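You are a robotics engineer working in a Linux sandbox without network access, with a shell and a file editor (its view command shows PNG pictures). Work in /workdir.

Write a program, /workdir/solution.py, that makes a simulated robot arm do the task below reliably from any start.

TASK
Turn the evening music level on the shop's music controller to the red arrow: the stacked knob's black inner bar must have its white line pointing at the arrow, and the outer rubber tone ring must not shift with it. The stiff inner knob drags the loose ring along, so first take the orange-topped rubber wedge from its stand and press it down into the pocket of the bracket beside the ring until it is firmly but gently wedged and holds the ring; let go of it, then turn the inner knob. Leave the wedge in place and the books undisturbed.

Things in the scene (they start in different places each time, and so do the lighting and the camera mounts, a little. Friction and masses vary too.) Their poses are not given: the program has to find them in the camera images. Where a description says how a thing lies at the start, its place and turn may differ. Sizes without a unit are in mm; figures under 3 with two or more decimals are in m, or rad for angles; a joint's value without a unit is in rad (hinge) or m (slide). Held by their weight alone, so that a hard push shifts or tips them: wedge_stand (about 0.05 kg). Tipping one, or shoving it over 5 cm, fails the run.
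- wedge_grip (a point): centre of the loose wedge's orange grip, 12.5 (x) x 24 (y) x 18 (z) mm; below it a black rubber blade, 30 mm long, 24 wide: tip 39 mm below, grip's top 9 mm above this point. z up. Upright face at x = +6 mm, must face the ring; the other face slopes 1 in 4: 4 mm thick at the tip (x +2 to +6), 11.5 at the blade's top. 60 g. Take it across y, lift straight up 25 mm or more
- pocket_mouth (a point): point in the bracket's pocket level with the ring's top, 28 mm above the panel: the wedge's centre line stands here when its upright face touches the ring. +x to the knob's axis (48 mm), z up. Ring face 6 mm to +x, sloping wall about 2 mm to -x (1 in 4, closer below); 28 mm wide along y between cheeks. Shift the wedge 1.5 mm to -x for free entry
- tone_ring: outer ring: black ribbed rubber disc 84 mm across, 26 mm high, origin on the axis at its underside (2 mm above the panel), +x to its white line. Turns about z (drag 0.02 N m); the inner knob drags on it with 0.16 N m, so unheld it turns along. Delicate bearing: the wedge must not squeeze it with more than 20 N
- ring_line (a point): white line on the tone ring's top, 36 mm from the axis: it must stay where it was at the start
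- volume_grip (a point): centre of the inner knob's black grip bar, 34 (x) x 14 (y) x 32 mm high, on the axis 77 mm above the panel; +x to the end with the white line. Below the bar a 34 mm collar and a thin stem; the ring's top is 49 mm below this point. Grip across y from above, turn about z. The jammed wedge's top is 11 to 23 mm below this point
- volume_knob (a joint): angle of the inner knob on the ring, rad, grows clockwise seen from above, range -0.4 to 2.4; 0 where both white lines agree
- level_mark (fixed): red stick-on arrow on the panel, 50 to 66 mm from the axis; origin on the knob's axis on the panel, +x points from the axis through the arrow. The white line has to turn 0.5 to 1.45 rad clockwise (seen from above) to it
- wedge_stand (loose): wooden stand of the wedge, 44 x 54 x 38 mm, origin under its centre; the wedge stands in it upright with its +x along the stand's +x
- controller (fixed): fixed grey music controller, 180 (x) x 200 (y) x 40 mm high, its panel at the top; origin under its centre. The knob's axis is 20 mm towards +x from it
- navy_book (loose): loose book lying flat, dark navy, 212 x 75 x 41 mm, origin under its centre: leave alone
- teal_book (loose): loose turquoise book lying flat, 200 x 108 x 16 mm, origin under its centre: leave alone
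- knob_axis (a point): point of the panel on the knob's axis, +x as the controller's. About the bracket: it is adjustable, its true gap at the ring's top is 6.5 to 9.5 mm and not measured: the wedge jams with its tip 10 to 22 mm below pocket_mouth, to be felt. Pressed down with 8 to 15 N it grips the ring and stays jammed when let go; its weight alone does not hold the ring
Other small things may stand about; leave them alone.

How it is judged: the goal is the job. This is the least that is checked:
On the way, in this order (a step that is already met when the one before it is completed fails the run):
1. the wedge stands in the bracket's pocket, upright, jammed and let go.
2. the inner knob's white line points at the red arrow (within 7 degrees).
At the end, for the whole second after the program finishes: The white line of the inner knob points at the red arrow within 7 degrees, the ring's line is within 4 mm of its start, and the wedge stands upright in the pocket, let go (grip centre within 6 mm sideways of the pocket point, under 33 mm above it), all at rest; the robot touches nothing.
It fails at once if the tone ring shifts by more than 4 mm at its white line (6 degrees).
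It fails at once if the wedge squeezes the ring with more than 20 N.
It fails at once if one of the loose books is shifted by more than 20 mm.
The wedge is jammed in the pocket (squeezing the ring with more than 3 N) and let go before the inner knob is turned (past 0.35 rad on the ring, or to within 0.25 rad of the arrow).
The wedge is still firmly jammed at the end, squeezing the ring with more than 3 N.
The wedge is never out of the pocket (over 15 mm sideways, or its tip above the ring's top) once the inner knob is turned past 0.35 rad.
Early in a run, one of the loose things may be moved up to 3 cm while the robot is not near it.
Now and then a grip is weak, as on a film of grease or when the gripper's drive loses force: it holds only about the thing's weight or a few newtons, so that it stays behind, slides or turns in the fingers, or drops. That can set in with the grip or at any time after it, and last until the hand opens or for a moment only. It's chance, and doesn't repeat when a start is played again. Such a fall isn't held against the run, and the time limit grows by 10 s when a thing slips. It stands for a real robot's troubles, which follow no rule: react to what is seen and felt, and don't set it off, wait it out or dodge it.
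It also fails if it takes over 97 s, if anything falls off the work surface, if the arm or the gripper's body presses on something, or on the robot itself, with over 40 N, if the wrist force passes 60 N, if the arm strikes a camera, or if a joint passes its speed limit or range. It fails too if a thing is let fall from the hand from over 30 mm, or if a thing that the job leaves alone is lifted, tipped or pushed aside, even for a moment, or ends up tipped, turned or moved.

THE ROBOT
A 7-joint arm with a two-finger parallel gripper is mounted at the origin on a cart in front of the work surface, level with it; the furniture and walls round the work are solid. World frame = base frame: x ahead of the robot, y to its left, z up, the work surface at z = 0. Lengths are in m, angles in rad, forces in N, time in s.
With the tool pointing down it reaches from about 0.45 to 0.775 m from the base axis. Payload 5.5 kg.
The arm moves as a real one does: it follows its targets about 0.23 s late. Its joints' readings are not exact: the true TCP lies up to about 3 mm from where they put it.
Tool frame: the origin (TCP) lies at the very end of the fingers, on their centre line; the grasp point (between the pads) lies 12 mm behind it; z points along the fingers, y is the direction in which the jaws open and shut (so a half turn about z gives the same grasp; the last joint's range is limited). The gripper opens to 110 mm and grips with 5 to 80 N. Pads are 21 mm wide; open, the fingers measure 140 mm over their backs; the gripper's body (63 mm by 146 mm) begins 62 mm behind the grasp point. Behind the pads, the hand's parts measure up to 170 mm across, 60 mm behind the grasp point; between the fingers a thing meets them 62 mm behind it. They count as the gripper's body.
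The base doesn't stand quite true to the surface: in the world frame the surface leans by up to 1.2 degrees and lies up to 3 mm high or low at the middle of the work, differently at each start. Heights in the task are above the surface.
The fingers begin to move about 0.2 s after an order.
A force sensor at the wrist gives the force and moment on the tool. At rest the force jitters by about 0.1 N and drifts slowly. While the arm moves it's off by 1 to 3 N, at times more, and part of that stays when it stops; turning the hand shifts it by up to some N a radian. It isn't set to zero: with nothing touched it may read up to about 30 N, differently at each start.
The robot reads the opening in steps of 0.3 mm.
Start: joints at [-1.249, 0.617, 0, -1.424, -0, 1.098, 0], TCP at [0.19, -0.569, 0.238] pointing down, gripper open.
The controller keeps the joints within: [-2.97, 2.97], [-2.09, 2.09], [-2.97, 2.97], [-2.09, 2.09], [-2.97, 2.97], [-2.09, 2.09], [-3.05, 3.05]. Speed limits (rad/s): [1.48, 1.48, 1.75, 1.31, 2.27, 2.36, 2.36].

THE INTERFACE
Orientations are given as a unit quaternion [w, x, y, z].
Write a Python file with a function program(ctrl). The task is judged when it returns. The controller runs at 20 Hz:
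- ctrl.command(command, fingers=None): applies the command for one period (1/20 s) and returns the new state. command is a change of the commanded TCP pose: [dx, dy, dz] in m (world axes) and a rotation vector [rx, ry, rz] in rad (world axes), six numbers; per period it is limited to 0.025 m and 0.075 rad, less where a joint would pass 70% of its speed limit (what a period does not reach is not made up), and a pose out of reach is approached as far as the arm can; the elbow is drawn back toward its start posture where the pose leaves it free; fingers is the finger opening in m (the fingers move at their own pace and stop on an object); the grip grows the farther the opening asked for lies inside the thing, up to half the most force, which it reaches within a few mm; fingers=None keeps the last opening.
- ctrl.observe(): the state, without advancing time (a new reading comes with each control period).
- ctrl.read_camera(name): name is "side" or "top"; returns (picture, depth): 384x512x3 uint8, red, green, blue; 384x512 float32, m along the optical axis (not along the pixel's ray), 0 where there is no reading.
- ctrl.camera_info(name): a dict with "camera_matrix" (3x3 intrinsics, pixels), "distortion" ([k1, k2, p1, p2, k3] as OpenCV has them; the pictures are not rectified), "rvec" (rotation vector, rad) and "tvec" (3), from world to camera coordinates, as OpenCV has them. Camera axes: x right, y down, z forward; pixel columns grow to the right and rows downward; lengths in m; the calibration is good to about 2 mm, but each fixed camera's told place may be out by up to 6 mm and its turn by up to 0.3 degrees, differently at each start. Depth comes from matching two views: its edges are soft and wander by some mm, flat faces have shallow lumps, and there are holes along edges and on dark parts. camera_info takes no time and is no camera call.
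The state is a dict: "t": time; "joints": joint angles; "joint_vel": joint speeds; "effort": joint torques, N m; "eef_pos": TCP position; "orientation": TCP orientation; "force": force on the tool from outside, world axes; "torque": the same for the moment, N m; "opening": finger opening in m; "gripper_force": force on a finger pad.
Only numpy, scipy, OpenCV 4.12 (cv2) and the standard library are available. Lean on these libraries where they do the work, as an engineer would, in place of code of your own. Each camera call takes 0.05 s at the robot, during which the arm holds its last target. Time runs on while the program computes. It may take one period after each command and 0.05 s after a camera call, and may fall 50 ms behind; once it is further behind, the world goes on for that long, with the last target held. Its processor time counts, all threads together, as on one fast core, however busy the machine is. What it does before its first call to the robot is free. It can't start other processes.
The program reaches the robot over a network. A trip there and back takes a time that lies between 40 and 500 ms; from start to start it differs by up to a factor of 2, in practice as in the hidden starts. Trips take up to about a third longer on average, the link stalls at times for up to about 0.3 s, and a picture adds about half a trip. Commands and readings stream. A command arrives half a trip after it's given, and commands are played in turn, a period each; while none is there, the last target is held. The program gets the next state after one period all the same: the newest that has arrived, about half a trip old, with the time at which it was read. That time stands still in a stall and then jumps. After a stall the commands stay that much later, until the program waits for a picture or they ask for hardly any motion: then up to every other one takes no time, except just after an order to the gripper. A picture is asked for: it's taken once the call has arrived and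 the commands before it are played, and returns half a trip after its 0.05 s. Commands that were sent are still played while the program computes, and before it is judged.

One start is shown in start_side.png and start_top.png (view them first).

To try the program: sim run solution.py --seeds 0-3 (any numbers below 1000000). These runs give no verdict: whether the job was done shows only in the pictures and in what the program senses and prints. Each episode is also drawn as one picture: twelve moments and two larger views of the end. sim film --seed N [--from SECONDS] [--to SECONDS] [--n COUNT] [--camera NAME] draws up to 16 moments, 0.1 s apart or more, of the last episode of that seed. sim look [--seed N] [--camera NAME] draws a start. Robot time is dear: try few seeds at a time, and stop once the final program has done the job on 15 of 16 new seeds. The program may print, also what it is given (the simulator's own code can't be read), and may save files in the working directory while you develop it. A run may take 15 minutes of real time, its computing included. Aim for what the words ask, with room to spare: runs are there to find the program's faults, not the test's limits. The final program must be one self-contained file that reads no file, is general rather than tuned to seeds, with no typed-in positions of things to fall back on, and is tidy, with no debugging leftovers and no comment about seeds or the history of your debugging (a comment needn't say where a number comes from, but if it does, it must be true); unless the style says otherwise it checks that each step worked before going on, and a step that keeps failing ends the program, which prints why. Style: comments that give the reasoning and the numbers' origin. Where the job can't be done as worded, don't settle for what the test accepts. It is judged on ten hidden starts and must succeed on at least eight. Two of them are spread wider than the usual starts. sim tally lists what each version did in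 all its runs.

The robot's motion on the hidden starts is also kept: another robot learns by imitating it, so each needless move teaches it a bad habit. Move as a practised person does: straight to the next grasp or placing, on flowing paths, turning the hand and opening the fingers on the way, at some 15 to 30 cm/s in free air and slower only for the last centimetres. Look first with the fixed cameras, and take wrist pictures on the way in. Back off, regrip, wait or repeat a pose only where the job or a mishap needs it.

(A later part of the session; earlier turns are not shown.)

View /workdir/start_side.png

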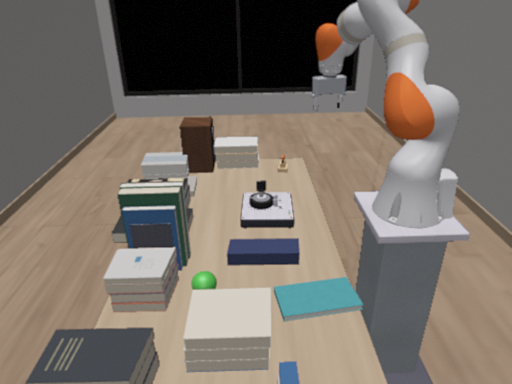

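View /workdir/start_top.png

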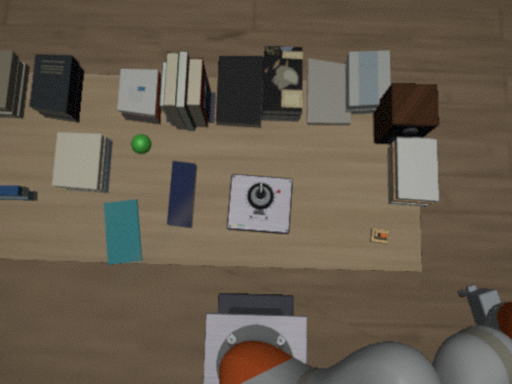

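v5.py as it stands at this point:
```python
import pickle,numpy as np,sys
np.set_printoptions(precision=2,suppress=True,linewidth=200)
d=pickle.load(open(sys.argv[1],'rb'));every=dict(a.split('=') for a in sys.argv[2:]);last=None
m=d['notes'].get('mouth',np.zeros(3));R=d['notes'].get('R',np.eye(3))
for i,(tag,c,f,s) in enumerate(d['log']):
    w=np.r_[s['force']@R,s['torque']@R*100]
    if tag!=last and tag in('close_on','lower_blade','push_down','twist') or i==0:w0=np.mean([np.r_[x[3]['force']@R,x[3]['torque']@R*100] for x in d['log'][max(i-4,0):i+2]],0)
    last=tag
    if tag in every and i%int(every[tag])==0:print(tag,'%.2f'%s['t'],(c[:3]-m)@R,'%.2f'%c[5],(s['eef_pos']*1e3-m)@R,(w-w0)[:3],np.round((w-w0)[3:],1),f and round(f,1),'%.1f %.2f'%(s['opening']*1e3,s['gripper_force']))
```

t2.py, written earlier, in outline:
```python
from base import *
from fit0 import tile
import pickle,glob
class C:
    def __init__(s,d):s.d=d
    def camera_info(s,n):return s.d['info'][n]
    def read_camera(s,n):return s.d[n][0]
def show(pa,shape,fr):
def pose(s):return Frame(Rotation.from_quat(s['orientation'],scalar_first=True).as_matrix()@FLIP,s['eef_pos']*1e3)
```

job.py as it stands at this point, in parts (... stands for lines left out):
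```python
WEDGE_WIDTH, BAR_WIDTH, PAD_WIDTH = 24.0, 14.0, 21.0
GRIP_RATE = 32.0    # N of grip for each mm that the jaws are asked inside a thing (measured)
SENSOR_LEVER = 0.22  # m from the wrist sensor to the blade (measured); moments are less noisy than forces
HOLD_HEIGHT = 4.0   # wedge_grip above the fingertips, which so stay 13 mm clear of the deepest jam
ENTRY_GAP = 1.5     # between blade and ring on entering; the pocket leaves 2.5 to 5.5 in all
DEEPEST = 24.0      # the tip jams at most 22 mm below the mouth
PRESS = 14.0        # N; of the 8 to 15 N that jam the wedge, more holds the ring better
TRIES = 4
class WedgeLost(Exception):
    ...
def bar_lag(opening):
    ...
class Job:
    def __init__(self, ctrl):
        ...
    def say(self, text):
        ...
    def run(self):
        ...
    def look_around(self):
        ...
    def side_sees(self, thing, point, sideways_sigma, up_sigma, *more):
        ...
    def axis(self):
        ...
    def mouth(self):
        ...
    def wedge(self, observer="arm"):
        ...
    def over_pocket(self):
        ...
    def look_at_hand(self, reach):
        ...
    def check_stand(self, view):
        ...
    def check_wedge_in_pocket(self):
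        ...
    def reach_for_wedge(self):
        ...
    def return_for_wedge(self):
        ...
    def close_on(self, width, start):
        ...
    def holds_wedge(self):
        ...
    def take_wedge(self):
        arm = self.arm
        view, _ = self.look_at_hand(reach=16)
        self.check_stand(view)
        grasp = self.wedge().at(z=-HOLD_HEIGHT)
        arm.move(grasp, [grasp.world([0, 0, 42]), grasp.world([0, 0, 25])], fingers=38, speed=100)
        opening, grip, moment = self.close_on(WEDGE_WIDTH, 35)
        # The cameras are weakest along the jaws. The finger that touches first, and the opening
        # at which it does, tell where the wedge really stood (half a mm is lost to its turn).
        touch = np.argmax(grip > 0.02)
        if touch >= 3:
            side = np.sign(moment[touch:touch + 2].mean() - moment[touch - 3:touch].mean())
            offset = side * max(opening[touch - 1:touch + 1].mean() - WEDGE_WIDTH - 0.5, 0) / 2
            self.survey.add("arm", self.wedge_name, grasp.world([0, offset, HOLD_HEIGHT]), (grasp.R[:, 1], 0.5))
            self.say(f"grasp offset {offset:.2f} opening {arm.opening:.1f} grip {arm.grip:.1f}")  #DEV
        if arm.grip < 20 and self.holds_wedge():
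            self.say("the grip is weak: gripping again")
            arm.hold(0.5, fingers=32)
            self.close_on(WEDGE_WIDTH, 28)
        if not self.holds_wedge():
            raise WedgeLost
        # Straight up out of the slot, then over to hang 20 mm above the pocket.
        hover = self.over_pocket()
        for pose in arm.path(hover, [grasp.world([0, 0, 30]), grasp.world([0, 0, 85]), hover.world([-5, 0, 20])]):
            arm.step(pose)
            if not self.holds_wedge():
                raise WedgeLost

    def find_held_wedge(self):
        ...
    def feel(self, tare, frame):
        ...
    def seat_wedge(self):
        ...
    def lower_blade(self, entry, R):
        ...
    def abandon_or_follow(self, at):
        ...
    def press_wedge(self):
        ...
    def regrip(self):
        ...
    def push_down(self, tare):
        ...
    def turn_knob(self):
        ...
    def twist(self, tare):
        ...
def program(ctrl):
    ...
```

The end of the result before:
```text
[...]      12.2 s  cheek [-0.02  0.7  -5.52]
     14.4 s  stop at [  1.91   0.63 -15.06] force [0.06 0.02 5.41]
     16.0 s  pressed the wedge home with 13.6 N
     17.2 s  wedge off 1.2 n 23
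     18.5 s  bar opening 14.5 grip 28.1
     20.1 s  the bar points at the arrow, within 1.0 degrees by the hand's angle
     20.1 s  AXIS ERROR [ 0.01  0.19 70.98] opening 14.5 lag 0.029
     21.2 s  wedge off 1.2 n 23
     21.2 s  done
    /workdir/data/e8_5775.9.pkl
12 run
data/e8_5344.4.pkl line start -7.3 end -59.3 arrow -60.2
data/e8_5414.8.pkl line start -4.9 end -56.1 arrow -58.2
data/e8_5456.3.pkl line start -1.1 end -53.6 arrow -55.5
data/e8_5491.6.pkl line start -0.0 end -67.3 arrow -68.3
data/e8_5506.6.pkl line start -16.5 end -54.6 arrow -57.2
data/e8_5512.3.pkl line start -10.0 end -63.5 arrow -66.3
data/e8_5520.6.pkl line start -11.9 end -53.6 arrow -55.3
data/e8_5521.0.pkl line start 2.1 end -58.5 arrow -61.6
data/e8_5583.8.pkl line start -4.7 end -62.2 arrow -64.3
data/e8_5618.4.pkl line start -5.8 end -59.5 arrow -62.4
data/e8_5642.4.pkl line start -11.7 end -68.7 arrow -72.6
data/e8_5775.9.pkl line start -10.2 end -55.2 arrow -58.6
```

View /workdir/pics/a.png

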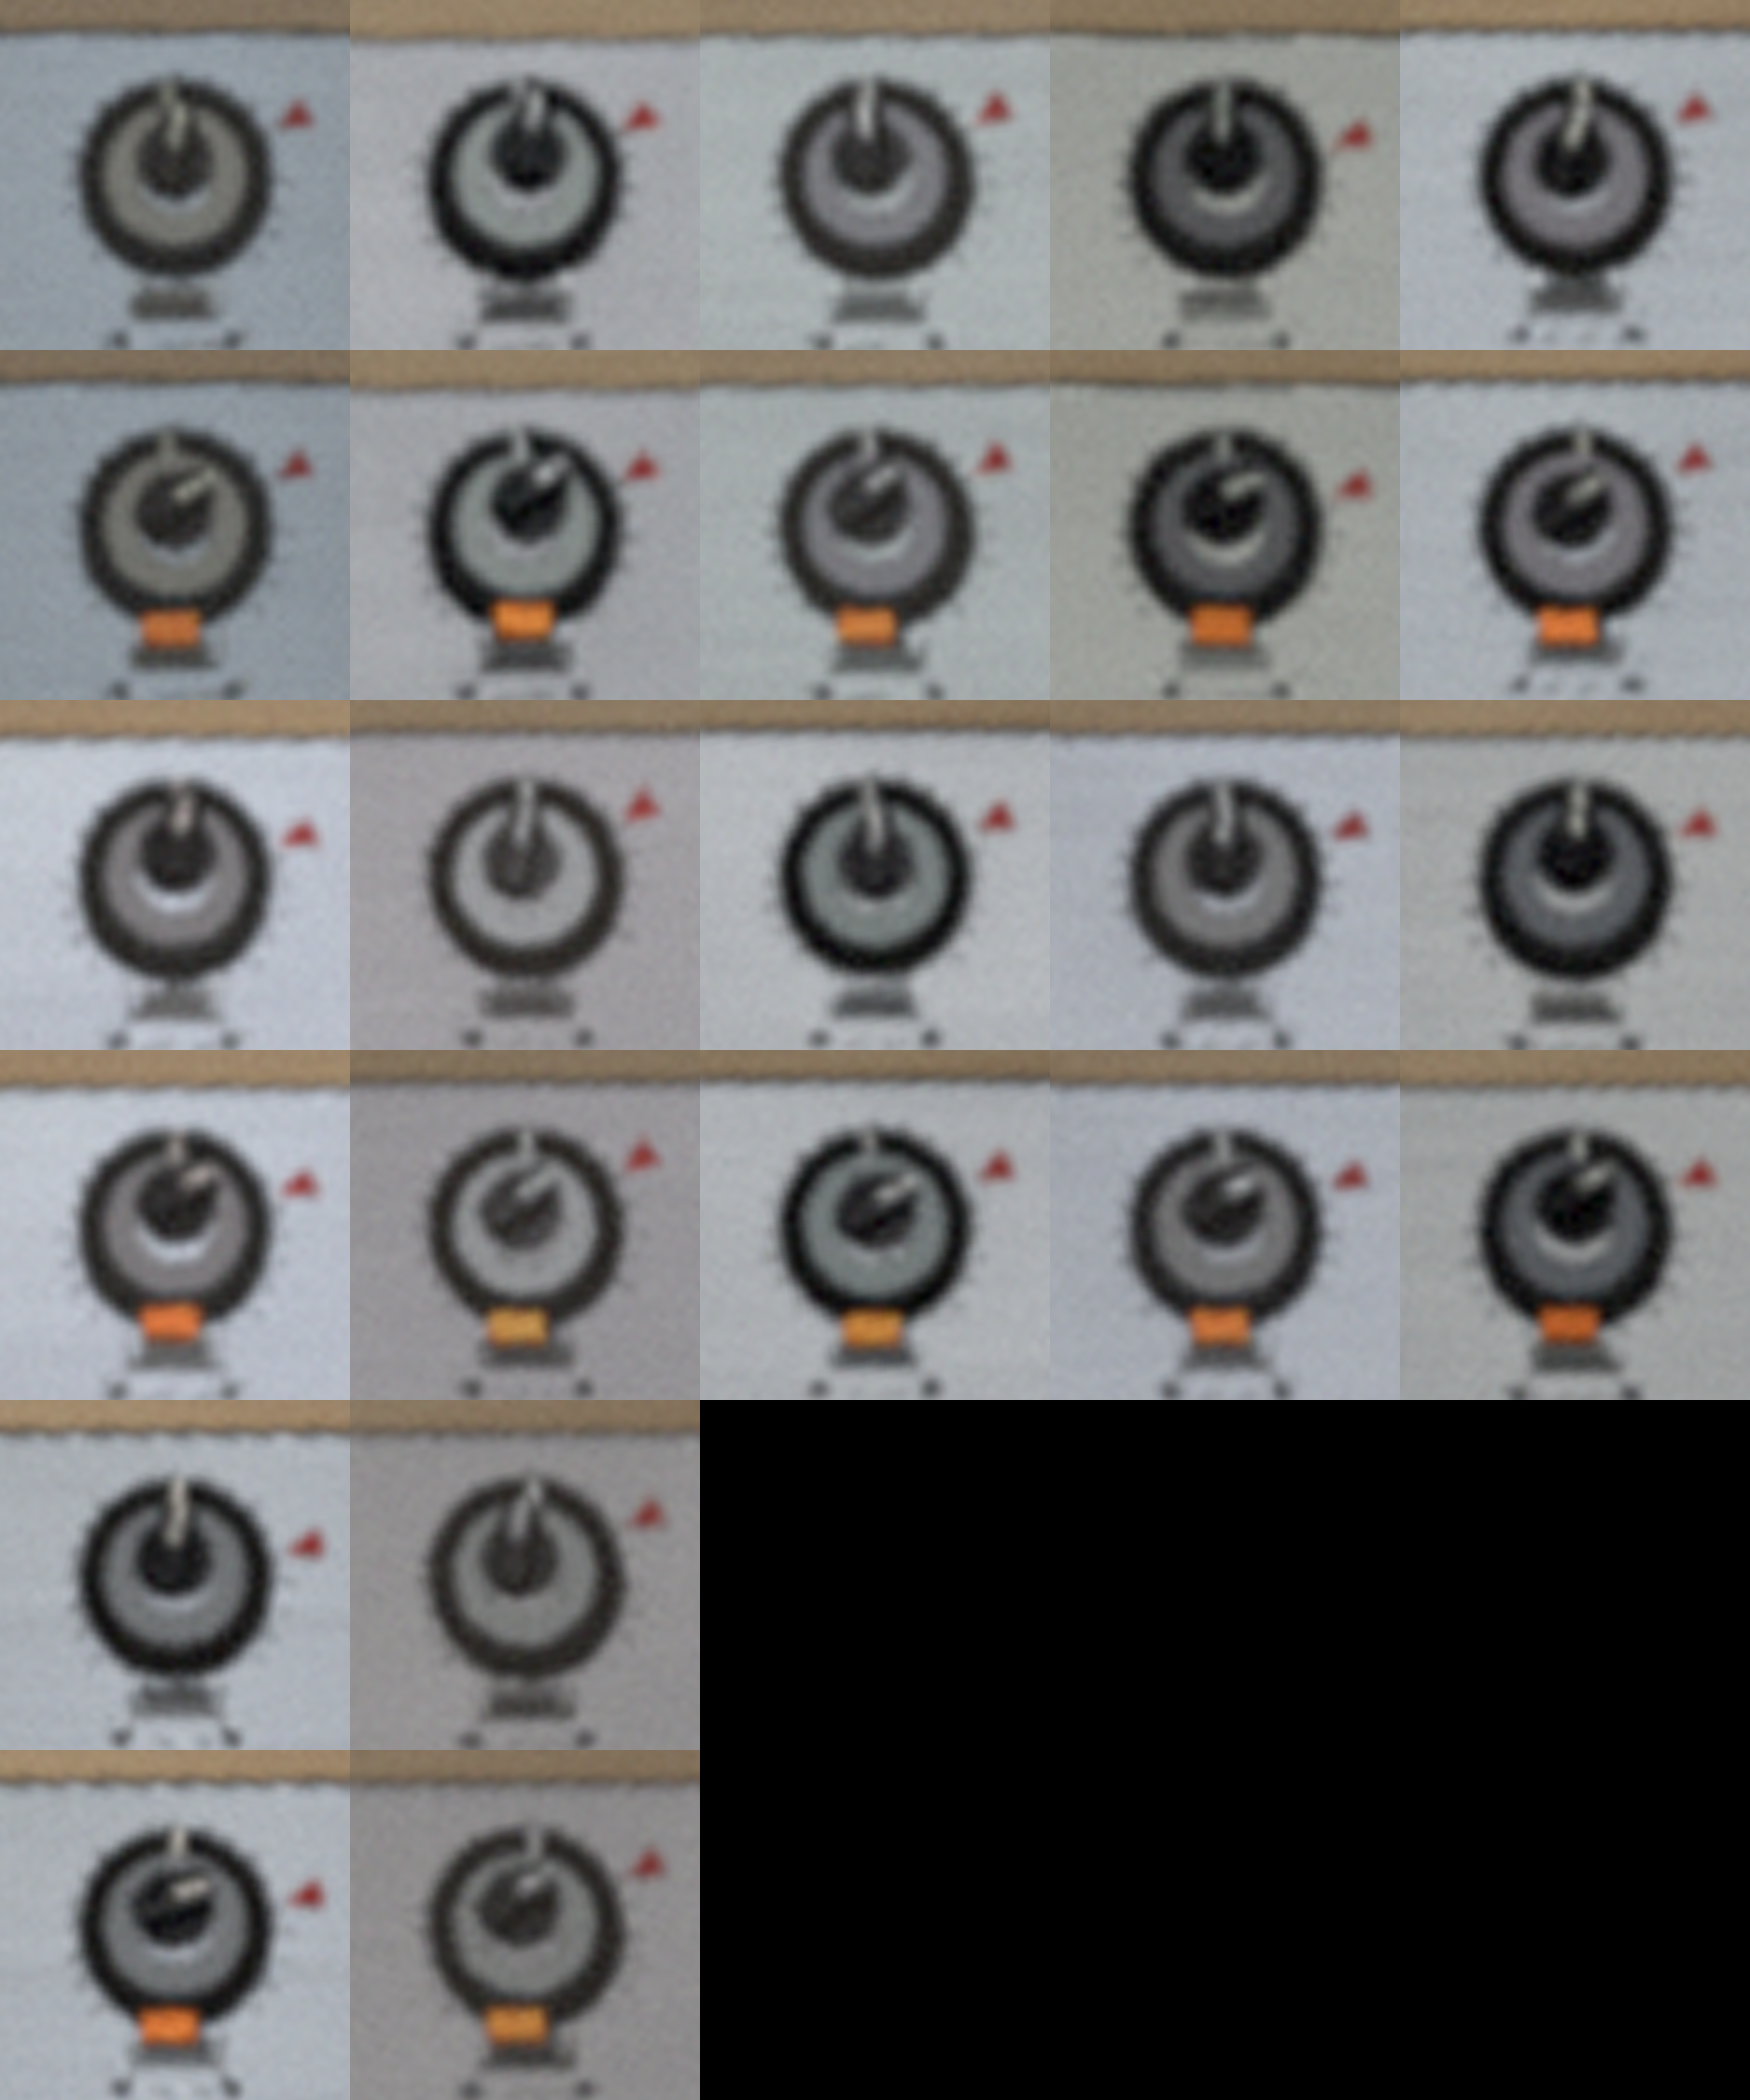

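```bash
cd /workdir; python3 v5.py data/e8_5456.3.pkl regrip=3 push_down=4 | cut -c1-150; python3 v5.py data/e8_5618.4.pkl push_down=5; grep -e "stand" -e "misfit" o8.txt | awk '{printf "%s | ", $0} NR%3==0{print ""}' | sed 's/  */ /g'; cat > col.py <<'E'
from t2 import *
import glob
for f in sorted(glob.glob('data/e8*'))+sorted(glob.glob('data/s?.pkl')):
    d=pickle.load(open(f,'rb'));out=[]
    V={n:View(Camera(C(d),n),*(d[n][0] if n in d else [r for t,m,r,s,i in d['pics'] if m==n][0])) for n in('top','side')}
    Tt=V['top'].table();w=find_wedge(V['top'],Tt);Ts=V['side'].table()
    w2,e=fit_on_table(V['side'],STAND,Ts.at(*Ts.local(w.p)[:2],58,w.yaw),[(x,y,0) for x in range(-9,10,3) for y in range(-15,16,5)],yaw_step=.06)
    for n,fr in(('top',w),('side',w2)):
        pa=Patch(V[n],STAND,fr);c=pa.coverage(STAND,fr);p=pa.picture
        g=p[c[...,-5:].sum(2)>.8];s=p[c[...,1:11].sum(2)>.9];t=p[c[...,0]>.99]
        rat=lambda x,q:np.percentile(x[:,1:]/x[:,:1],q,axis=0)
        out+=[n,rat(g,75),int(g[:,0].min()),rat(s,10),rat(t,50)]
    P=Tt.local(V['top'].cloud);m=(abs(P[...,2]-40)<6)&(np.linalg.norm(V['top'].cloud-find_controller(V['top'],Tt)[0].p,axis=2)<80)
    print(*out,int(np.median(V['top'].picture.min(2)[m])))
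E
OMP_NUM_THREADS=1 python3 col.py
```

```text
regrip 19.48 [  1.61   2.78 -19.4 ] 1.13 [  1.71   2.62 -19.56] [ 0.97 -2.6   9.73] [-57.1 -27.8   0.5] 25.5 23.9 6.67
regrip 19.63 [  1.61   2.78 -19.4 ] 1.13 [  1.84   2.61 -19.81] [ 0.84 -2.44  8.48] [-56.4 -19.6   1.3] 23.4 23.9 6.68
regrip 19.78 [  1.61   2.78 -19.4 ] 1.13 [  1.71   2.64 -19.67] [-0.37  0.36  1.52] [ 1.5 -0.7  0.3] 23.4 24.5 0.00
regrip 19.93 [  1.61   2.78 -19.4 ] 1.13 [  1.59   2.78 -19.51] [-0.44  0.11  1.47] [ 0.9 -1.7 -0.1] 23.4 25.6 0.00
regrip 20.08 [  1.61   2.78 -19.4 ] 1.13 [  1.59   2.69 -19.43] [-0.64 -1.72  1.93] [-35.1   2.3   0.1] 23.4 23.9 12.26
regrip 20.23 [  1.61   2.78 -19.4 ] 1.13 [  1.59   2.68 -19.43] [-0.44 -1.18  1.36] [-27.   -0.1   0.5] 23.4 23.9 19.11
push_down 20.28 [  1.49   2.75 -19.55] 1.13 [  1.59   2.68 -19.42] [ 0.03  0.11 -0.13] [ 1.6 -0.4 -0.6] 23.4 23.9 19.11
push_down 20.48 [  1.07   2.66 -20.1 ] 1.13 [  1.59   2.69 -19.42] [ 0.03  0.24 -0.3 ] [ 3.9 -1.4 -0.9] 23.4 23.9 19.11
push_down 20.68 [  1.07   2.66 -20.12] 1.13 [  1.58   2.68 -19.49] [0.67 0.34 3.66] [  7.  -11.   -0.4] 23.4 23.9 19.12
push_down 20.88 [  1.08   2.67 -20.14] 1.13 [  1.53   2.68 -19.66] [1.45 0.46 8.02] [ 11.7 -27.4  -0.1] 23.4 23.9 19.14
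push_down 21.08 [  1.1    2.68 -20.16] 1.13 [  1.52   2.68 -19.72] [ 1.55  0.57 10.28] [ 13.2 -27.1  -0.4] 23.4 23.9 19.15
push_down 21.28 [  1.12   2.69 -20.18] 1.13 [  1.52   2.69 -19.75] [ 1.6   0.57 10.51] [ 13.4 -25.5  -0.1] 23.4 23.9 19.15
push_down 21.48 [  1.14   2.7  -20.2 ] 1.13 [  1.53   2.7  -19.77] [ 1.29  0.68 10.93] [ 13.9 -22.2   0.2] 23.4 23.9 19.15
push_down 21.68 [  1.15   2.7  -20.22] 1.13 [  1.53   2.71 -19.78] [ 1.17  0.69 10.99] [ 13.8 -17.2   0.1] 23.4 23.9 19.15
push_down 21.88 [  1.16   2.71 -20.24] 1.13 [  1.53   2.72 -19.81] [ 0.68  0.64 11.61] [ 12.1 -10.7  -0.1] 23.4 23.9 19.15
push_down 22.08 [  1.17   2.72 -20.26] 1.13 [  1.54   2.72 -19.82] [ 0.82  0.53 11.24] [  9.4 -10.5  -0.4] 23.4 23.9 19.15
push_down 22.28 [  1.17   2.73 -20.28] 1.13 [  1.54   2.71 -19.84] [ 0.52  0.28 12.03] [ 7.  -4.6  0.7] 23.4 23.9 19.15
push_down 22.48 [  1.18   2.73 -20.3 ] 1.13 [  1.55   2.72 -19.85] [ 0.49  0.32 12.61] [ 5.5 -3.5 -0.3] 23.4 23.9 19.16
push_down 22.68 [  1.18   2.73 -20.32] 1.13 [  1.55   2.72 -19.86] [ 0.28  0.04 12.76] [3.7 0.9 0.2] 23.4 23.9 19.16
push_down 22.88 [  1.18   2.74 -20.34] 1.13 [  1.56   2.72 -19.89] [ 0.4   0.07 12.63] [ 4.3 -0.9 -0.1] 23.4 23.9 19.16
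push_down 23.07 [  1.18   2.74 -20.36] 1.13 [  1.56   2.73 -19.89] [ 0.48  0.26 12.56] [ 3.5  1.4 -0.7] 23.4 23.9 19.16
push_down 23.28 [  1.18   2.74 -20.38] 1.13 [  1.56   2.73 -19.9 ] [-0.02  0.07 13.37] [ 1.8  4.  -0.4] 23.4 23.9 19.16
push_down 19.52 [  0.95   3.29 -20.94] 1.01 [  1.18   3.2  -20.65] [ 0.06 -0.08 -0.12] [ 0.1 -0.2 -0.1] 23.4 23.9 19.18
push_down 19.76 [  0.65   3.25 -21.32] 1.01 [  1.19   3.19 -20.68] [0.47 0.   2.21] [ 0.8 -5.2 -0.6] 23.4 23.9 19.18
push_down 20.01 [  0.65   3.25 -21.34] 1.01 [  1.13   3.18 -20.88] [ 1.67 -0.04  8.26] [  2.9 -21.7  -0.6] 23.4 23.9 19.21
push_down 20.26 [  0.67   3.26 -21.37] 1.01 [  1.11   3.18 -20.95] [ 2.09  0.03 10.47] [  2.1 -23.9  -0.9] 23.4 23.9 19.21
push_down 20.51 [  0.69   3.26 -21.39] 1.01 [  1.11   3.18 -20.97] [ 1.83 -0.08 10.87] [  2.1 -20.1  -0.1] 23.4 23.9 19.21
push_down 20.77 [  0.7    3.26 -21.42] 1.01 [  1.1    3.18 -21.  ] [ 1.29 -0.21 11.34] [  0.2 -11.    0.6] 23.4 23.9 19.21
push_down 21.01 [  0.71   3.26 -21.44] 1.01 [  1.11   3.18 -21.02] [ 0.96 -0.17 11.72] [-0.5 -7.  -0.2] 23.4 23.9 19.21
push_down 21.26 [  0.72   3.26 -21.47] 1.01 [  1.12   3.18 -21.04] [ 1.16 -0.24 12.01] [-0.7 -4.9 -0. ] 23.4 23.9 19.21
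push_down 21.52 [  0.72   3.26 -21.49] 1.01 [  1.13   3.19 -21.05] [ 0.86 -0.12 12.48] [-0.2 -1.  -0.4] 23.4 23.9 19.21
push_down 21.76 [  0.72   3.26 -21.52] 1.01 [  1.13   3.18 -21.08] [ 0.72 -0.14 12.54] [-1.4 -1.8 -0.5] 23.4 23.9 19.21
push_down 22.01 [  0.72   3.26 -21.54] 1.01 [  1.14   3.18 -21.09] [ 0.65 -0.05 13.18] [-1.6  1.1  0.6] 23.4 23.9 19.21
push_down 22.27 [  0.72   3.26 -21.57] 1.01 [  1.14   3.18 -21.1 ] [ 0.43 -0.09 13.48] [-1.5  5.2 -0.2] 23.4 23.9 19.21
 5.9 s hand [ 2.26 3.29 -3.13] vs guess [ 1.09 1.76 -0.36] misfit 1.0 | 5.9 s stand change 0.15 [-2.51 -0.12 -0.45] 1.6 | 11.1 s hand [ 1.81 2.42 -4.59] vs guess [-1.01 -0.91 -1.35] misfit 0.7 | 
 5.7 s hand [ 9.93 -1.26 2.74] vs guess [ 1.98 -1.75 -0.5 ] misfit 1.4 | 5.7 s stand change 0.50 [ 0.72 -3.62 0.37] 1.9 | 10.4 s hand [10.51 0.04 2.48] vs guess [-0.31 0.71 -0.71] misfit 1.5 | 
 4.2 s hand [4.6 3.53 3.21] vs guess [2.56 4.16 0.18] misfit 2.9 | 4.2 s stand change 0.18 [ 1.2 -0.67 0.1 ] 2.6 | 8.8 s hand [ 4.66 -0.94 1.12] vs guess [ 0.44 -2.35 -1.16] misfit 3.2 | 
 6.2 s hand [-0.2 -2.61 2.37] vs guess [ 4.51 -1.7 3.23] misfit 1.2 | 6.2 s stand change 0.08 [-0.06 -0.5 0.74] 3.7 | 11.0 s hand [-1.01 -2.59 1.83] vs guess [-0.45 -0.03 -0.26] misfit 1.9 | 
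 4.3 s hand [ 6.69 -6.26 -3.07] vs guess [ 2.41 -2.69 -1.06] misfit 1.7 | 4.3 s stand change 0.29 [-0.41 -1.98 -0.24] 1.6 | 9.1 s hand [ 6.52 -6.38 -3.71] vs guess [ 0.29 -0.13 -0.71] misfit 1.9 | 
 6.3 s hand [ 0.85 1.29 -4.66] vs guess [ 1.69 0.86 -2.63] misfit 1.2 | 6.3 s stand change 0.40 [ 1.37 -1.11 -0.42] 4.0 | 11.3 s hand [-0.08 2.48 -4.3 ] vs guess [-0.5 0.99 0.08] misfit 2.2 | 
 5.9 s hand [ 5.34 -4.47 -0.97] vs guess [ 1.08 -3.99 1.88] misfit 2.2 | 5.9 s stand change 0.79 [-0.42 2.69 -0.67] 3.9 | 11.3 s hand [ 4.65 -5.74 -0.79] vs guess [-1.16 -0.9 0.3 ] misfit 1.4 | 
 4.3 s hand [-2.06 -5.82 4.17] vs guess [-3.52 -3. 0.15] misfit 1.7 | 4.3 s stand change 0.18 [ 3.64 -4.51 0.09] 25.7 | 8.8 s hand [-0.91 -5.13 3.71] vs guess [ 0.9 0.29 -0.21] misfit 3.5 | 
 4.7 s hand [ 0.81 3.5 -1.87] vs guess [ 1.74 4.35 -4.77] misfit 2.5 | 4.7 s stand change 0.32 [-10.1 -2.52 -0.16] 16.5 | 9.4 s hand [ 1.91 2.76 -2.06] vs guess [ 1.22 -0.08 -0.4 ] misfit 2.2 | 
 5.4 s hand [ 8.15 -4.62 -4.37] vs guess [ 5.65 -0.22 -2.83] misfit 1.6 | 5.4 s stand change 0.22 [-0.37 1.39 -0.02] 2.4 | 9.8 s hand [ 8.24 -4.79 -4.17] vs guess [-0.16 0.25 0.08] misfit 1.4 | 
 5.6 s hand [ 6.73 -5.75 0.37] vs guess [ 2.7 -6.69 1.83] misfit 1.6 | 5.6 s stand change 0.17 [ 0.65 -2.19 -0.72] 2.6 | 10.2 s hand [ 6.45 -6.18 0.62] vs guess [-0.49 -0.94 -0.14] misfit 2.5 | 
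 3.9 s hand [-2.96 -1.21 -4.37] vs guess [ 1.61 0.07 -3.82] misfit 2.2 | 3.9 s stand change 0.53 [-0.24 -1.45 0.88] 6.0 | 8.8 s hand [-1.52 -1.4 -3.97] vs guess [1.24 0.35 0.3 ] misfit 3.1 | 
top [0.6  0.34] 110 [0.82 0.61] [0.88 0.73] side [0.88 0.72] 148 [0.8  0.58] [0.87 0.71] 144
top [0.6 0.3] 110 [0.82 0.58] [0.88 0.71] side [0.64 0.34] 110 [0.82 0.6 ] [0.9  0.77] 164
top [0.64 0.36] 125 [0.81 0.57] [0.87 0.7 ] side [0.63 0.34] 135 [0.83 0.62] [0.9  0.77] 167
top [0.58 0.29] 134 [0.81 0.57] [0.86 0.69] side [0.69 0.38] 129 [0.84 0.64] [0.9  0.77] 151
top [0.57 0.31] 139 [0.82 0.57] [0.86 0.67] side [0.89 0.75] 165 [0.84 0.64] [0.89 0.75] 167
top [0.58 0.34] 163 [0.8  0.57] [0.86 0.68] side [0.65 0.43] 141 [0.83 0.64] [0.89 0.74] 186
top [0.68 0.36] 117 [0.83 0.62] [0.87 0.71] side [0.65 0.35] 98 [0.84 0.64] [0.9  0.77] 156
top [0.67 0.33] 121 [0.79 0.57] [0.86 0.69] side [0.68 0.39] 114 [0.81 0.62] [0.89 0.76] 176
top [0.6  0.33] 110 [0.8 0.6] [0.87 0.71] side [0.6  0.32] 90 [0.81 0.61] [0.89 0.74] 168
top [0.57 0.3 ] 94 [0.78 0.57] [0.86 0.68] side [0.87 0.74] 120 [0.83 0.65] [0.88 0.75] 162
top [0.58 0.3 ] 110 [0.81 0.57] [0.86 0.68] side [0.65 0.4 ] 119 [0.82 0.61] [0.88 0.74] 171
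top [0.66 0.33] 106 [0.78 0.56] [0.86 0.69] side [0.64 0.38] 156 [0.81 0.62] [0.93 0.83] 142
top [0.58 0.31] 120 [0.78 0.57] [0.86 0.68] side [0.63 0.33] 116 [0.81 0.64] [0.9  0.76] 199
top [0.58 0.31] 139 [0.82 0.56] [0.88 0.67] side [0.63 0.35] 125 [0.83 0.61] [0.88 0.74] 154
top [0.56 0.28] 156 [0.8  0.57] [0.86 0.69] side [0.63 0.34] 137 [0.84 0.64] [0.9  0.76] 171
top [0.6  0.35] 132 [0.81 0.59] [0.86 0.69] side [0.65 0.42] 119 [0.83 0.63] [0.89 0.75] 177
top [0.66 0.33] 111 [0.79 0.57] [0.87 0.7 ] side [0.66 0.43] 106 [0.83 0.66] [0.9  0.78] 165
top [0.7  0.36] 129 [0.83 0.6 ] [0.88 0.72] side [0.67 0.45] 112 [0.82 0.61] [0.9  0.79] 150
```

```bash
cd /workdir; cat > v7.py <<'E'
from t2 import *
import glob,sys
ims=[]
for f in sorted(glob.glob('data/e8*')):
    d=pickle.load(open(f,'rb'));cam=Camera(C(d),'side');S=[(r,s) for t,n,r,s,i in d['pics'] if n=='side'];T=[r for t,n,r,s,i in d['pics'] if n=='top']
    u,v=cam.project(S[1][1]['eef_pos']*1e3-[0,0,50])[0].astype(int);ims.append(cv2.resize(S[1][0][0][v-32:v+32,u-32:u+32],None,fx=7,fy=7,interpolation=cv2.INTER_CUBIC))
    df=lambda a,b:(abs(a.astype(int)-b).max(2)>40)
    print(f,df(T[0][0],T[1][0])[120:290,60:230].sum(),df(S[0][0][0],S[1][0][0])[250:,:].sum(),df(S[0][0][0],S[-1][0][0])[250:,:].sum(), [round(float(np.min([s['gripper_force'] for t,c,_,s in d['log'] if t==k][-12:])),1) for k in('take_wedge','look_at_hand','lower_blade','twist')])
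cv2.imwrite('pics/a.png',tile(ims,4))
E
python3 v7.py
```

View /workdir/pics/a.png

```text
data/e8_5344.4.pkl 0 0 0 [40.0, 0.0, 6.4, 39.2]
data/e8_5414.8.pkl 35 0 84 [40.0, 0.0, 5.9, 38.6]
data/e8_5456.3.pkl 24 0 45 [40.0, 0.0, 6.6, 38.1]
data/e8_5491.6.pkl 24 0 0 [40.0, 0.0, 18.4, 37.6]
data/e8_5506.6.pkl 0 0 0 [40.0, 0.0, 6.2, 39.4]
data/e8_5512.3.pkl 19 0 0 [40.0, 0.0, 6.5, 39.4]
data/e8_5520.6.pkl 35 76 66 [40.0, 0.0, 6.4, 39.7]
data/e8_5521.0.pkl 0 0 0 [40.0, 0.0, 5.9, 38.6]
data/e8_5583.8.pkl 23 0 0 [40.0, 0.0, 5.9, 39.9]
data/e8_5618.4.pkl 24 0 0 [40.0, 0.0, 6.7, 38.7]
data/e8_5642.4.pkl 0 0 0 [40.0, 0.0, 5.9, 39.1]
data/e8_5775.9.pkl 0 0 0 [40.0, 0.0, 5.8, 38.2]
```

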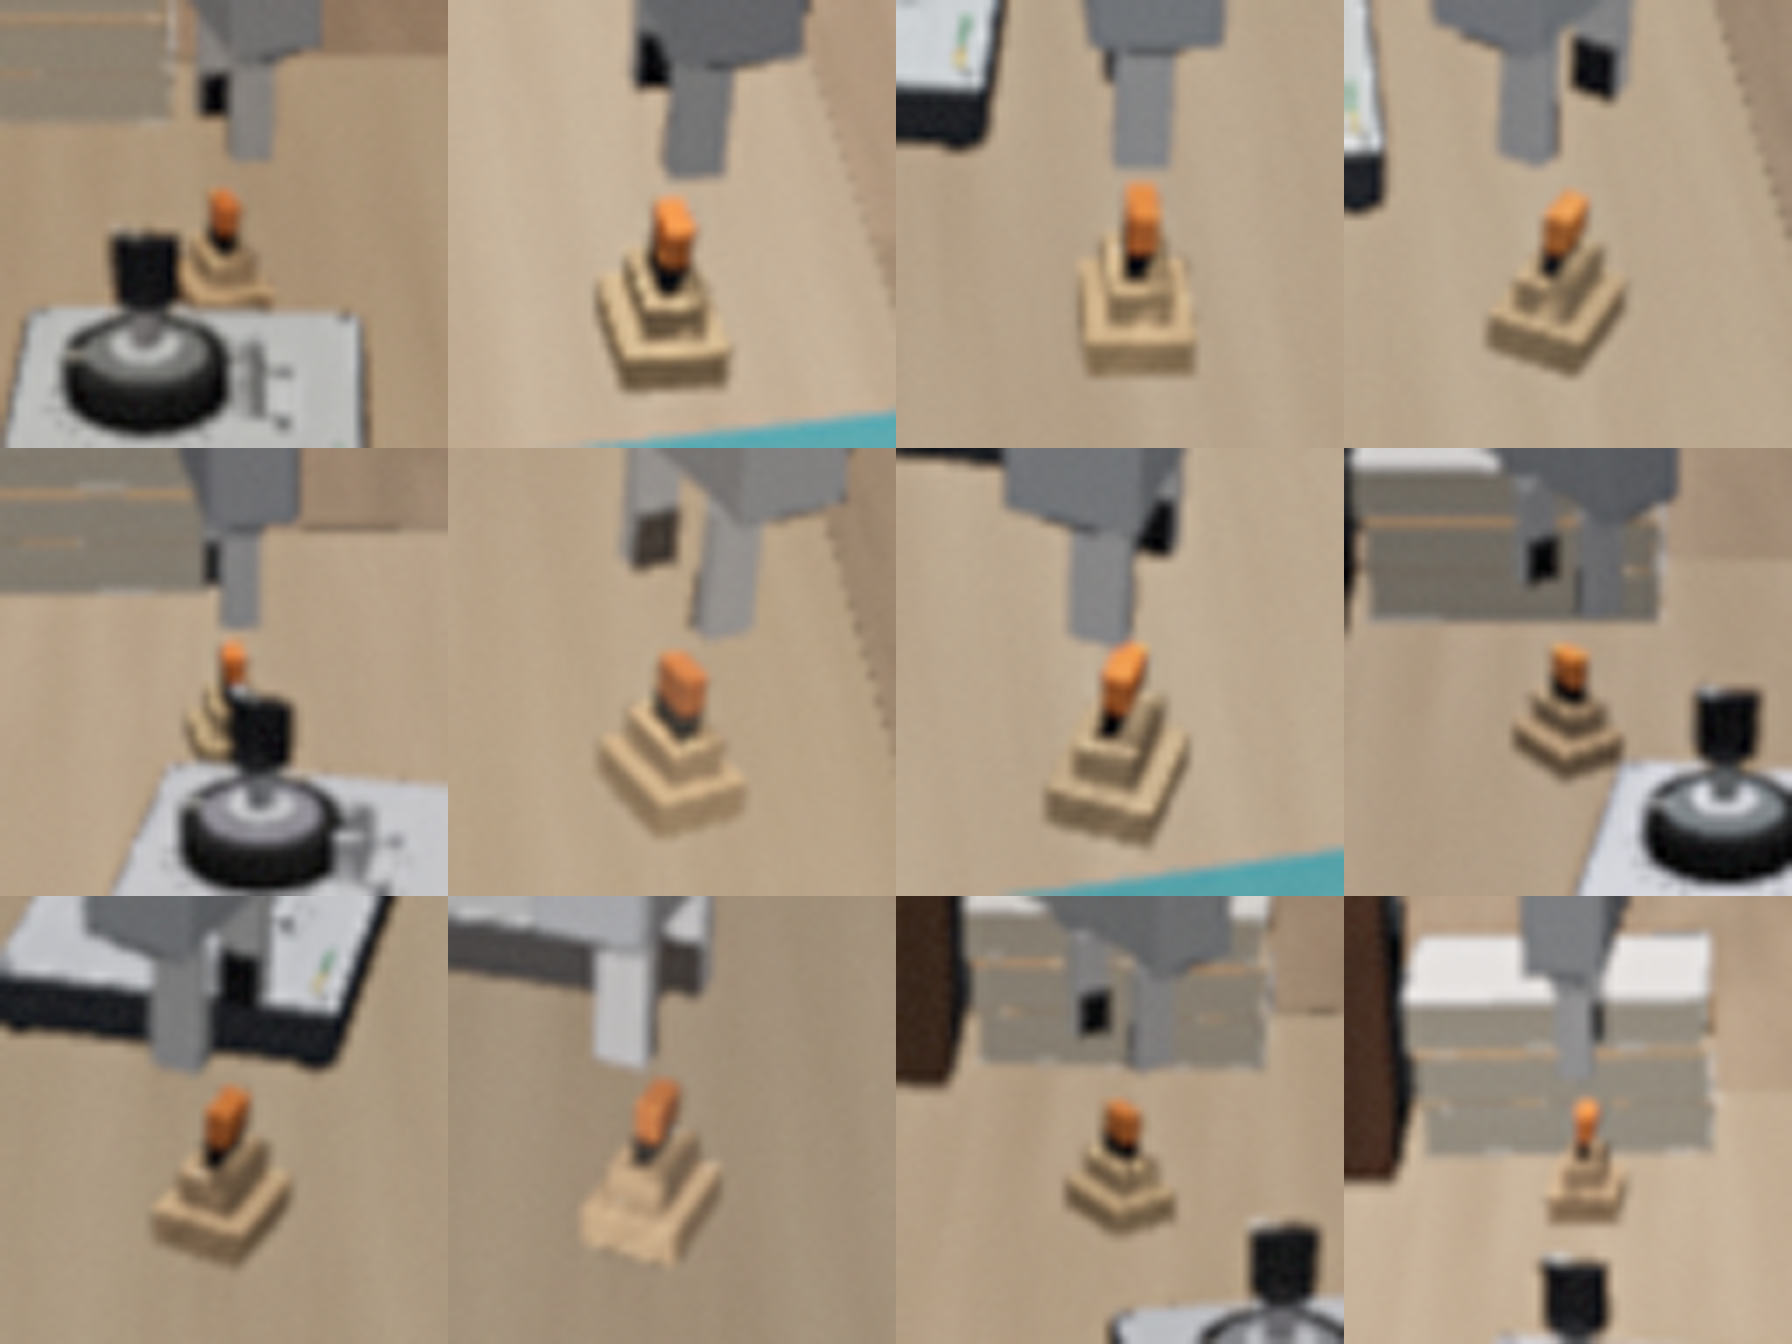

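```bash
cd /workdir; sim tally | tail -15; cat > scan.py <<'E'
from t2 import *
import glob,sys
for f in sorted(sum([glob.glob(a) for a in sys.argv[1:]],[])):
    d=pickle.load(open(f,'rb'));L=d['log'];out=[]
    fo=np.array([x[2] or 0 for x in L]);g=np.array([x[3]['gripper_force'] for x in L]);o=np.array([x[3]['opening']*1e3 for x in L]);t=np.array([x[3]['t'] for x in L])
    for i in range(16,len(L)):
        if np.ptp(fo[i-15:i+1])==0 and o[i]-fo[i]>.05:
            exp=min(40,32*(o[i]-fo[i]))
            if g[i]<.5*exp-3:out.append((round(t[i],1),L[i][0],round(g[i],1)))
    cl='';
    if 'mouth' in d['notes'] and any(x[0]=='take_wedge' for x in L):
        K=Frame(d['notes']['R'],d['notes']['mouth']).at(49,0,-34-28);best=99
        for tag,c,_,s in L:
            if tag in('take_wedge','reach_for_wedge'):
                h=pose(s);P=K.local(h.world([(x,y,z) for x in(-10,0,10) for y in(-25,0,25) for z in(0,20)]+[(x,y,z) for x in(0,6) for y in(-12,12) for z in(-35,-15)]))
                best=min(best,np.hypot(np.maximum(np.hypot(P[:,0],P[:,1])-18,0),np.maximum(P[:,2]-93,0)).min())
        cl='knob clearance %.0f'%best
    print(f,cl,'j4 %.2f'%min(x[3]['joints'][3] for x in L),'stall %.2f'%np.diff(t)[[L[i][0]==L[i+1][0] and L[i][0] in('lower_blade','twist') for i in range(len(L)-1)]].max(initial=0),out[:6])
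E
python3 scan.py 'data/e[3-8]*'
```

```text
versions 1-1: 6 runs
version 2, exp1.py: 2 runs, on seeds 0,2; peak wrist force 60 N, highest fall 0 mm, largest shift of a thing to be left alone 0 mm
version 3, exp1.py: 1 runs, on seeds 2; peak wrist force 24 N, highest fall 0 mm, largest shift of a thing to be left alone 0 mm
version 4, e2.py: 1 runs, on seeds 2; peak wrist force 12 N, highest fall 16 mm, largest shift of a thing to be left alone 1 mm
version 5, e3.py: 3 runs, on seeds 0-2; peak wrist force 12 N, highest fall 0 mm, largest shift of a thing to be left alone 2 mm
version 6, e4.py: 2 runs, on seeds 0-1; peak wrist force 14 N, highest fall 0 mm, largest shift of a thing to be left alone 1 mm
version 7, e5.py: 2 runs, on seeds 0-1; peak wrist force 15 N, highest fall 0 mm, largest shift of a thing to be left alone 2 mm
version 8, dev.py: 4 runs, on seeds 0-3; peak wrist force 17 N, highest fall 0 mm, largest shift of a thing to be left alone 1 mm
version 9, dev.py: 1 runs, on seeds 0; peak wrist force 10 N, highest fall 0 mm, largest shift of a thing to be left alone 1 mm
version 10, dev.py: 1 runs, on seeds 1; peak wrist force 12 N, highest fall 0 mm, largest shift of a thing to be left alone 0 mm
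version 11, dev.py: 1 runs, on seeds 2; peak wrist force 16 N, highest fall 0 mm, largest shift of a thing to be left alone 1 mm
version 12, dev.py: 1 runs, on seeds 3; peak wrist force 14 N, highest fall 0 mm, largest shift of a thing to be left alone 0 mm
version 13, dev.py: 12 runs, on seeds 10-21; peak wrist force 17 N, highest fall 1 mm, largest shift of a thing to be left alone 3 mm
The program as it stands hasn't run.
data/e3_5330.3.pkl  j4 -1.75 stall 0.00 []
data/e3_5488.7.pkl  j4 -1.94 stall 0.00 []
data/e3_5653.5.pkl  j4 -1.57 stall 0.00 []
data/e4_5330.3.pkl  j4 -1.75 stall 0.00 []
data/e4_5653.5.pkl  j4 -1.57 stall 0.00 []
data/e5_5330.3.pkl  j4 -1.75 stall 0.00 []
data/e5_5653.5.pkl  j4 -1.57 stall 0.00 [(np.float64(8.4), 'carry', np.float64(16.9)), (np.float64(8.4), 'carry', np.float64(16.9)), (np.float64(8.5), 'carry', np.float64(16.9)), (np.float64(8.5), 'carry', np.float64(16.9)), (np.float64(8.6), 'carry', np.float64(16.9)), (np.float64(8.6), 'carry', np.float64(16.9))]
data/e6_5330.3.pkl knob clearance 27 j4 -1.75 stall 0.06 []
data/e6_5441.2.pkl knob clearance 38 j4 -1.54 stall 0.05 []
data/e6_5488.7.pkl knob clearance 28 j4 -1.94 stall 0.06 []
data/e6_5653.5.pkl knob clearance 36 j4 -1.57 stall 0.05 []
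data/e7_5330.3.pkl knob clearance 24 j4 -1.75 stall 0.06 []
data/e7_5441.2.pkl knob clearance 38 j4 -1.54 stall 0.05 []
data/e7_5488.7.pkl knob clearance 28 j4 -1.94 stall 0.06 []
data/e7_5653.5.pkl knob clearance 40 j4 -1.57 stall 0.22 []
data/e8_5344.4.pkl knob clearance 20 j4 -1.87 stall 0.05 []
data/e8_5414.8.pkl knob clearance 37 j4 -1.82 stall 0.06 []
data/e8_5456.3.pkl knob clearance 41 j4 -1.70 stall 0.05 []
data/e8_5491.6.pkl knob clearance 41 j4 -1.93 stall 0.06 []
data/e8_5506.6.pkl knob clearance 7 j4 -1.99 stall 0.05 []
data/e8_5512.3.pkl knob clearance 48 j4 -1.94 stall 0.05 []
data/e8_5520.6.pkl knob clearance 37 j4 -1.89 stall 0.05 []
data/e8_5521.0.pkl knob clearance 4 j4 -2.00 stall 0.05 []
data/e8_5583.8.pkl knob clearance 25 j4 -1.81 stall 0.05 []
data/e8_5618.4.pkl knob clearance 33 j4 -1.70 stall 0.06 []
data/e8_5642.4.pkl knob clearance 14 j4 -1.91 stall 0.05 []
data/e8_5775.9.pkl knob clearance 11 j4 -1.65 stall 0.05 []
```

```bash
cd /workdir; python3 v5.py data/e5_5653.5.pkl grasp=8 carry=3 near=4 in=40| cut -c1-160; grep -e "grasp offset" -e "axis \[" -e cheek o8.txt | sed 's/  */ /g' | paste - - -
```

```text
grasp 6.97 [-110.63  232.5   -48.44] 0.91 [-110.58  232.56  -38.76] [-1.3  -0.65  0.02] [ 4.5 12.5  6.4] 33.2 38.1 0.00
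grasp 7.38 [-110.63  232.5   -48.44] 0.91 [-110.65  232.5   -48.  ] [-0.89 -0.58 -0.09] [ 4.2 12.   5.9] 26.0 33.4 0.00
grasp 7.78 [-110.63  232.5   -48.44] 0.91 [-110.65  232.48  -48.43] [-1.35 -1.31  0.63] [-7.2 15.3  6.5] 22.0 26.1 0.24
carry 7.97 [-110.63  232.5   -48.36] 0.91 [-110.63  232.49  -48.44] [-1.18 -0.89  0.32] [ 0.  11.4  6.4] 22.0 23.6 39.99
carry 8.12 [-110.63  232.5   -44.94] 0.91 [-110.63  232.49  -48.44] [-1.12 -0.81  0.33] [ 0.2 12.2  6.5] 22.0 23.6 39.99
carry 8.28 [-110.63  232.5   -29.65] 0.92 [-110.66  232.46  -48.39] [-0.9  -0.71 -0.74] [ 0.1 10.3  6. ] 22.0 23.9 16.99
carry 8.43 [-110.63  232.5     1.03] 0.93 [-110.71  232.45  -46.74] [-1.31 -0.94 -1.19] [ 4.8 12.3  5.5] 22.0 23.9 16.89
carry 8.57 [-101.23  211.5    27.77] 0.94 [-110.73  232.43  -38.24] [-1.04 -1.04 -3.18] [ 4.2 12.7  5.8] 22.0 23.9 16.89
carry 8.72 [-84.71 174.6   35.03] 0.95 [-110.49  232.44  -17.77] [-0.42  0.55 -0.67] [ 9.7 15.5  6. ] 22.0 23.9 16.89
carry 8.88 [-67.94 137.14  37.72] 0.97 [-106.02  223.62    8.49] [-2.73  1.11 -1.04] [19.6 18.6  6.2] 22.0 23.9 16.89
carry 9.03 [-51.11  99.61  38.41] 0.98 [-94.1  197.82  25.28] [-1.62 -0.37  1.8 ] [ 9.6 14.8  6.8] 22.0 23.9 16.89
carry 9.18 [-34.06  62.27  37.63] 0.99 [-78.83 164.17  33.36] [-1.47 -0.86 -0.48] [ 6.7 13.3  6.7] 22.0 23.9 16.89
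carry 9.32 [-17.95  28.33  34.46] 1.00 [-62.44 127.87  36.74] [-0.49 -0.31 -0.66] [ 5.7 13.3  6.5] 22.0 23.9 16.89
carry 9.47 [-6.38  6.21 28.14] 1.00 [-45.67  90.87  37.53] [-1.26 -1.73  0.71] [ 5.2 13.   7.1] 22.0 23.9 16.89
carry 9.62 [-1.9   0.02 21.39] 1.00 [-29.24  55.25  36.09] [ 1.28 -0.96  0.52] [ 0.9 11.8  7. ] 22.0 23.9 16.89
carry 9.78 [-1.48 -0.13 19.99] 1.00 [-15.46  26.26  31.98] [-0.71 -1.75 -0.65] [-4.9  9.5  6.9] 22.0 23.9 16.89
carry 9.93 [-1.48 -0.13 19.99] 1.00 [-6.9   9.35 26.11] [-1.1  -1.51 -1.65] [-4.   9.7  7.3] 22.0 23.9 16.89
carry 10.07 [-1.48 -0.13 19.99] 1.00 [-3.27  2.79 22.13] [-1.38 -0.56 -1.06] [ 3.3 11.6  6.5] 22.0 23.9 16.89
near 10.58 [-1.46 -0.13 19.86] 1.00 [-1.54 -0.09 19.99] [-1.36 -0.76 -0.73] [ 4.6 13.2  6.6] 23.8 23.9 16.89
near 10.78 [-0.69 -0.06 13.94] 1.01 [-1.51 -0.13 19.96] [-1.43 -0.91 -0.57] [ 4.7 13.5  7.1] 23.8 23.9 16.89
near 10.98 [-0.03 -0.    4.91] 1.01 [-1.35 -0.16 18.95] [-1.35 -0.86 -0.34] [ 5.2 13.3  6.3] 23.8 23.9 6.78
near 11.18 [0. 0. 3.] 1.01 [-0.65 -0.05 13.09] [-2.06 -0.58 -1.44] [5.  6.8 5.7] 23.8 23.9 6.61
near 11.38 [0. 0. 3.] 1.01 [-0.16 -0.04  6.29] [-1.4  -1.17 -0.96] [4.9 1.5 5.2] 23.8 23.9 6.61
near 11.58 [0. 0. 3.] 1.01 [-0.07  0.02  3.68] [-1.4  -0.74 -0.77] [ 5.4 -0.7  5. ] 23.8 23.9 6.61
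near 11.78 [0. 0. 3.] 1.01 [-0.03 -0.01  3.11] [-1.04 -0.79 -0.51] [ 4.7 -0.5  5.6] 23.8 23.9 6.61
in 13.78 [ 0.    0.   -0.46] 1.01 [-0.03 -0.01  0.17] [-1.42 -0.71 -0.42] [ 4.8 -0.3  4.5] 23.8 23.9 6.61
in 15.78 [ 0.    2.21 -3.75] 1.01 [-0.03  1.04 -3.11] [-1.01 -0.55 -0.68] [ 5.6 -1.   4.2] 23.8 23.9 6.61
in 17.78 [ 0.1   2.86 -6.46] 1.01 [ 0.1   2.78 -5.88] [-0.74 -2.1   0.89] [-21.1 -17.1   6.9] 23.8 23.9 6.59
in 19.78 [ 0.71  2.86 -8.85] 1.01 [ 0.7   2.77 -8.32] [-0.25 -1.74  1.36] [-22.1 -18.7   7.7] 23.8 23.9 6.59
in 21.78 [  1.32   2.86 -11.24] 1.01 [  1.31   2.77 -10.69] [-0.35 -1.63  1.29] [-22.4 -18.7   7.8] 23.8 23.9 6.59
 0.0 s axis [630.78 -87.37 41.14] -0.18 wedge [405.89 227.64 66.32] 0.44 line -0.17	 8.1 s grasp offset -0.12 opening 23.6 grip 38.3	 15.6 s cheek [-0.03 2.49 -6.51]
 0.0 s axis [590.72 -76.98 34.62] -0.24 wedge [511.26 219.06 50. ] -0.39 line -0.10	 7.8 s grasp offset -0.54 opening 23.6 grip 40.0	 15.0 s cheek [-0.02 3.42 -6.52]
 0.0 s axis [492.42 -41.57 39.47] -0.16 wedge [ 572.8 -229.47 59.65] 0.64 line 0.04	 6.3 s grasp offset 1.37 opening 23.6 grip 40.0	 12.7 s cheek [-0.03 1.62 -6.4 ]
 0.0 s axis [623.3 47.65 45.48] -0.12 wedge [470.57 284.79 65.97] -0.01 line -0.02	 8.4 s grasp offset -0.47 opening 23.6 grip 40.0	 15.7 s cheek [-0.03 2.88 -6.52]
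 0.0 s axis [517.41 73.05 38.89] 0.18 wedge [ 603.75 -202.83 59.79] 0.64 line -0.20	 6.4 s grasp offset 0.75 opening 23.6 grip 40.0	 12.8 s cheek [-0.02 1.59 -6.39]
 0.0 s axis [531. -4.64 37.26] -0.23 wedge [452.75 332.53 60.92] -0.42 line -0.21	 8.5 s grasp offset -0.19 opening 23.6 grip 29.5	 16.5 s cheek [-0.03 3.83 -6.52]
 0.0 s axis [650.74 -97.76 46.87] -0.08 wedge [396.24 310.74 61.72] 0.09 line -0.09	 8.1 s grasp offset 2.76 opening 23.6 grip 39.3	 15.9 s cheek [ 0.14 3.27 -6.46]
 0.0 s axis [531.7 5.1 39.9] -0.07 wedge [ 485.93 -169.16 54.88] 0.28 line -0.13	 6.5 s grasp offset 0.00 opening 23.6 grip 40.0	 13.1 s cheek [-0.03 2.14 -6.49]
 0.0 s axis [500.75 -2.03 34.71] -0.21 wedge [ 510.23 -192.75 51.59] 0.15 line -0.29	 6.9 s grasp offset 0.82 opening 23.6 grip 40.0	 13.6 s cheek [ 0.29 1.26 -6.26]
 0.0 s axis [561.14 -43.47 38.42] -0.22 wedge [530.19 200.84 58.92] -0.46 line -0.08	 7.4 s grasp offset 1.44 opening 23.6 grip 39.5	 13.9 s cheek [-0.04 3.1 -6.52]
 0.0 s axis [591.72 37.2 44.58] 0.02 wedge [409.21 220.35 58.1 ] -0.61 line -0.00	 7.8 s grasp offset 1.16 opening 23.9 grip 37.6	 14.7 s cheek [-0.04 3.04 -6.52]
 0.0 s axis [602.97 25.32 40.44] -0.21 wedge [ 606.01 -332.11 60.13] -0.09 line -0.18	 5.9 s grasp offset 2.00 opening 23.6 grip 29.4	 12.2 s cheek [-0.02 0.7 -5.52]
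```

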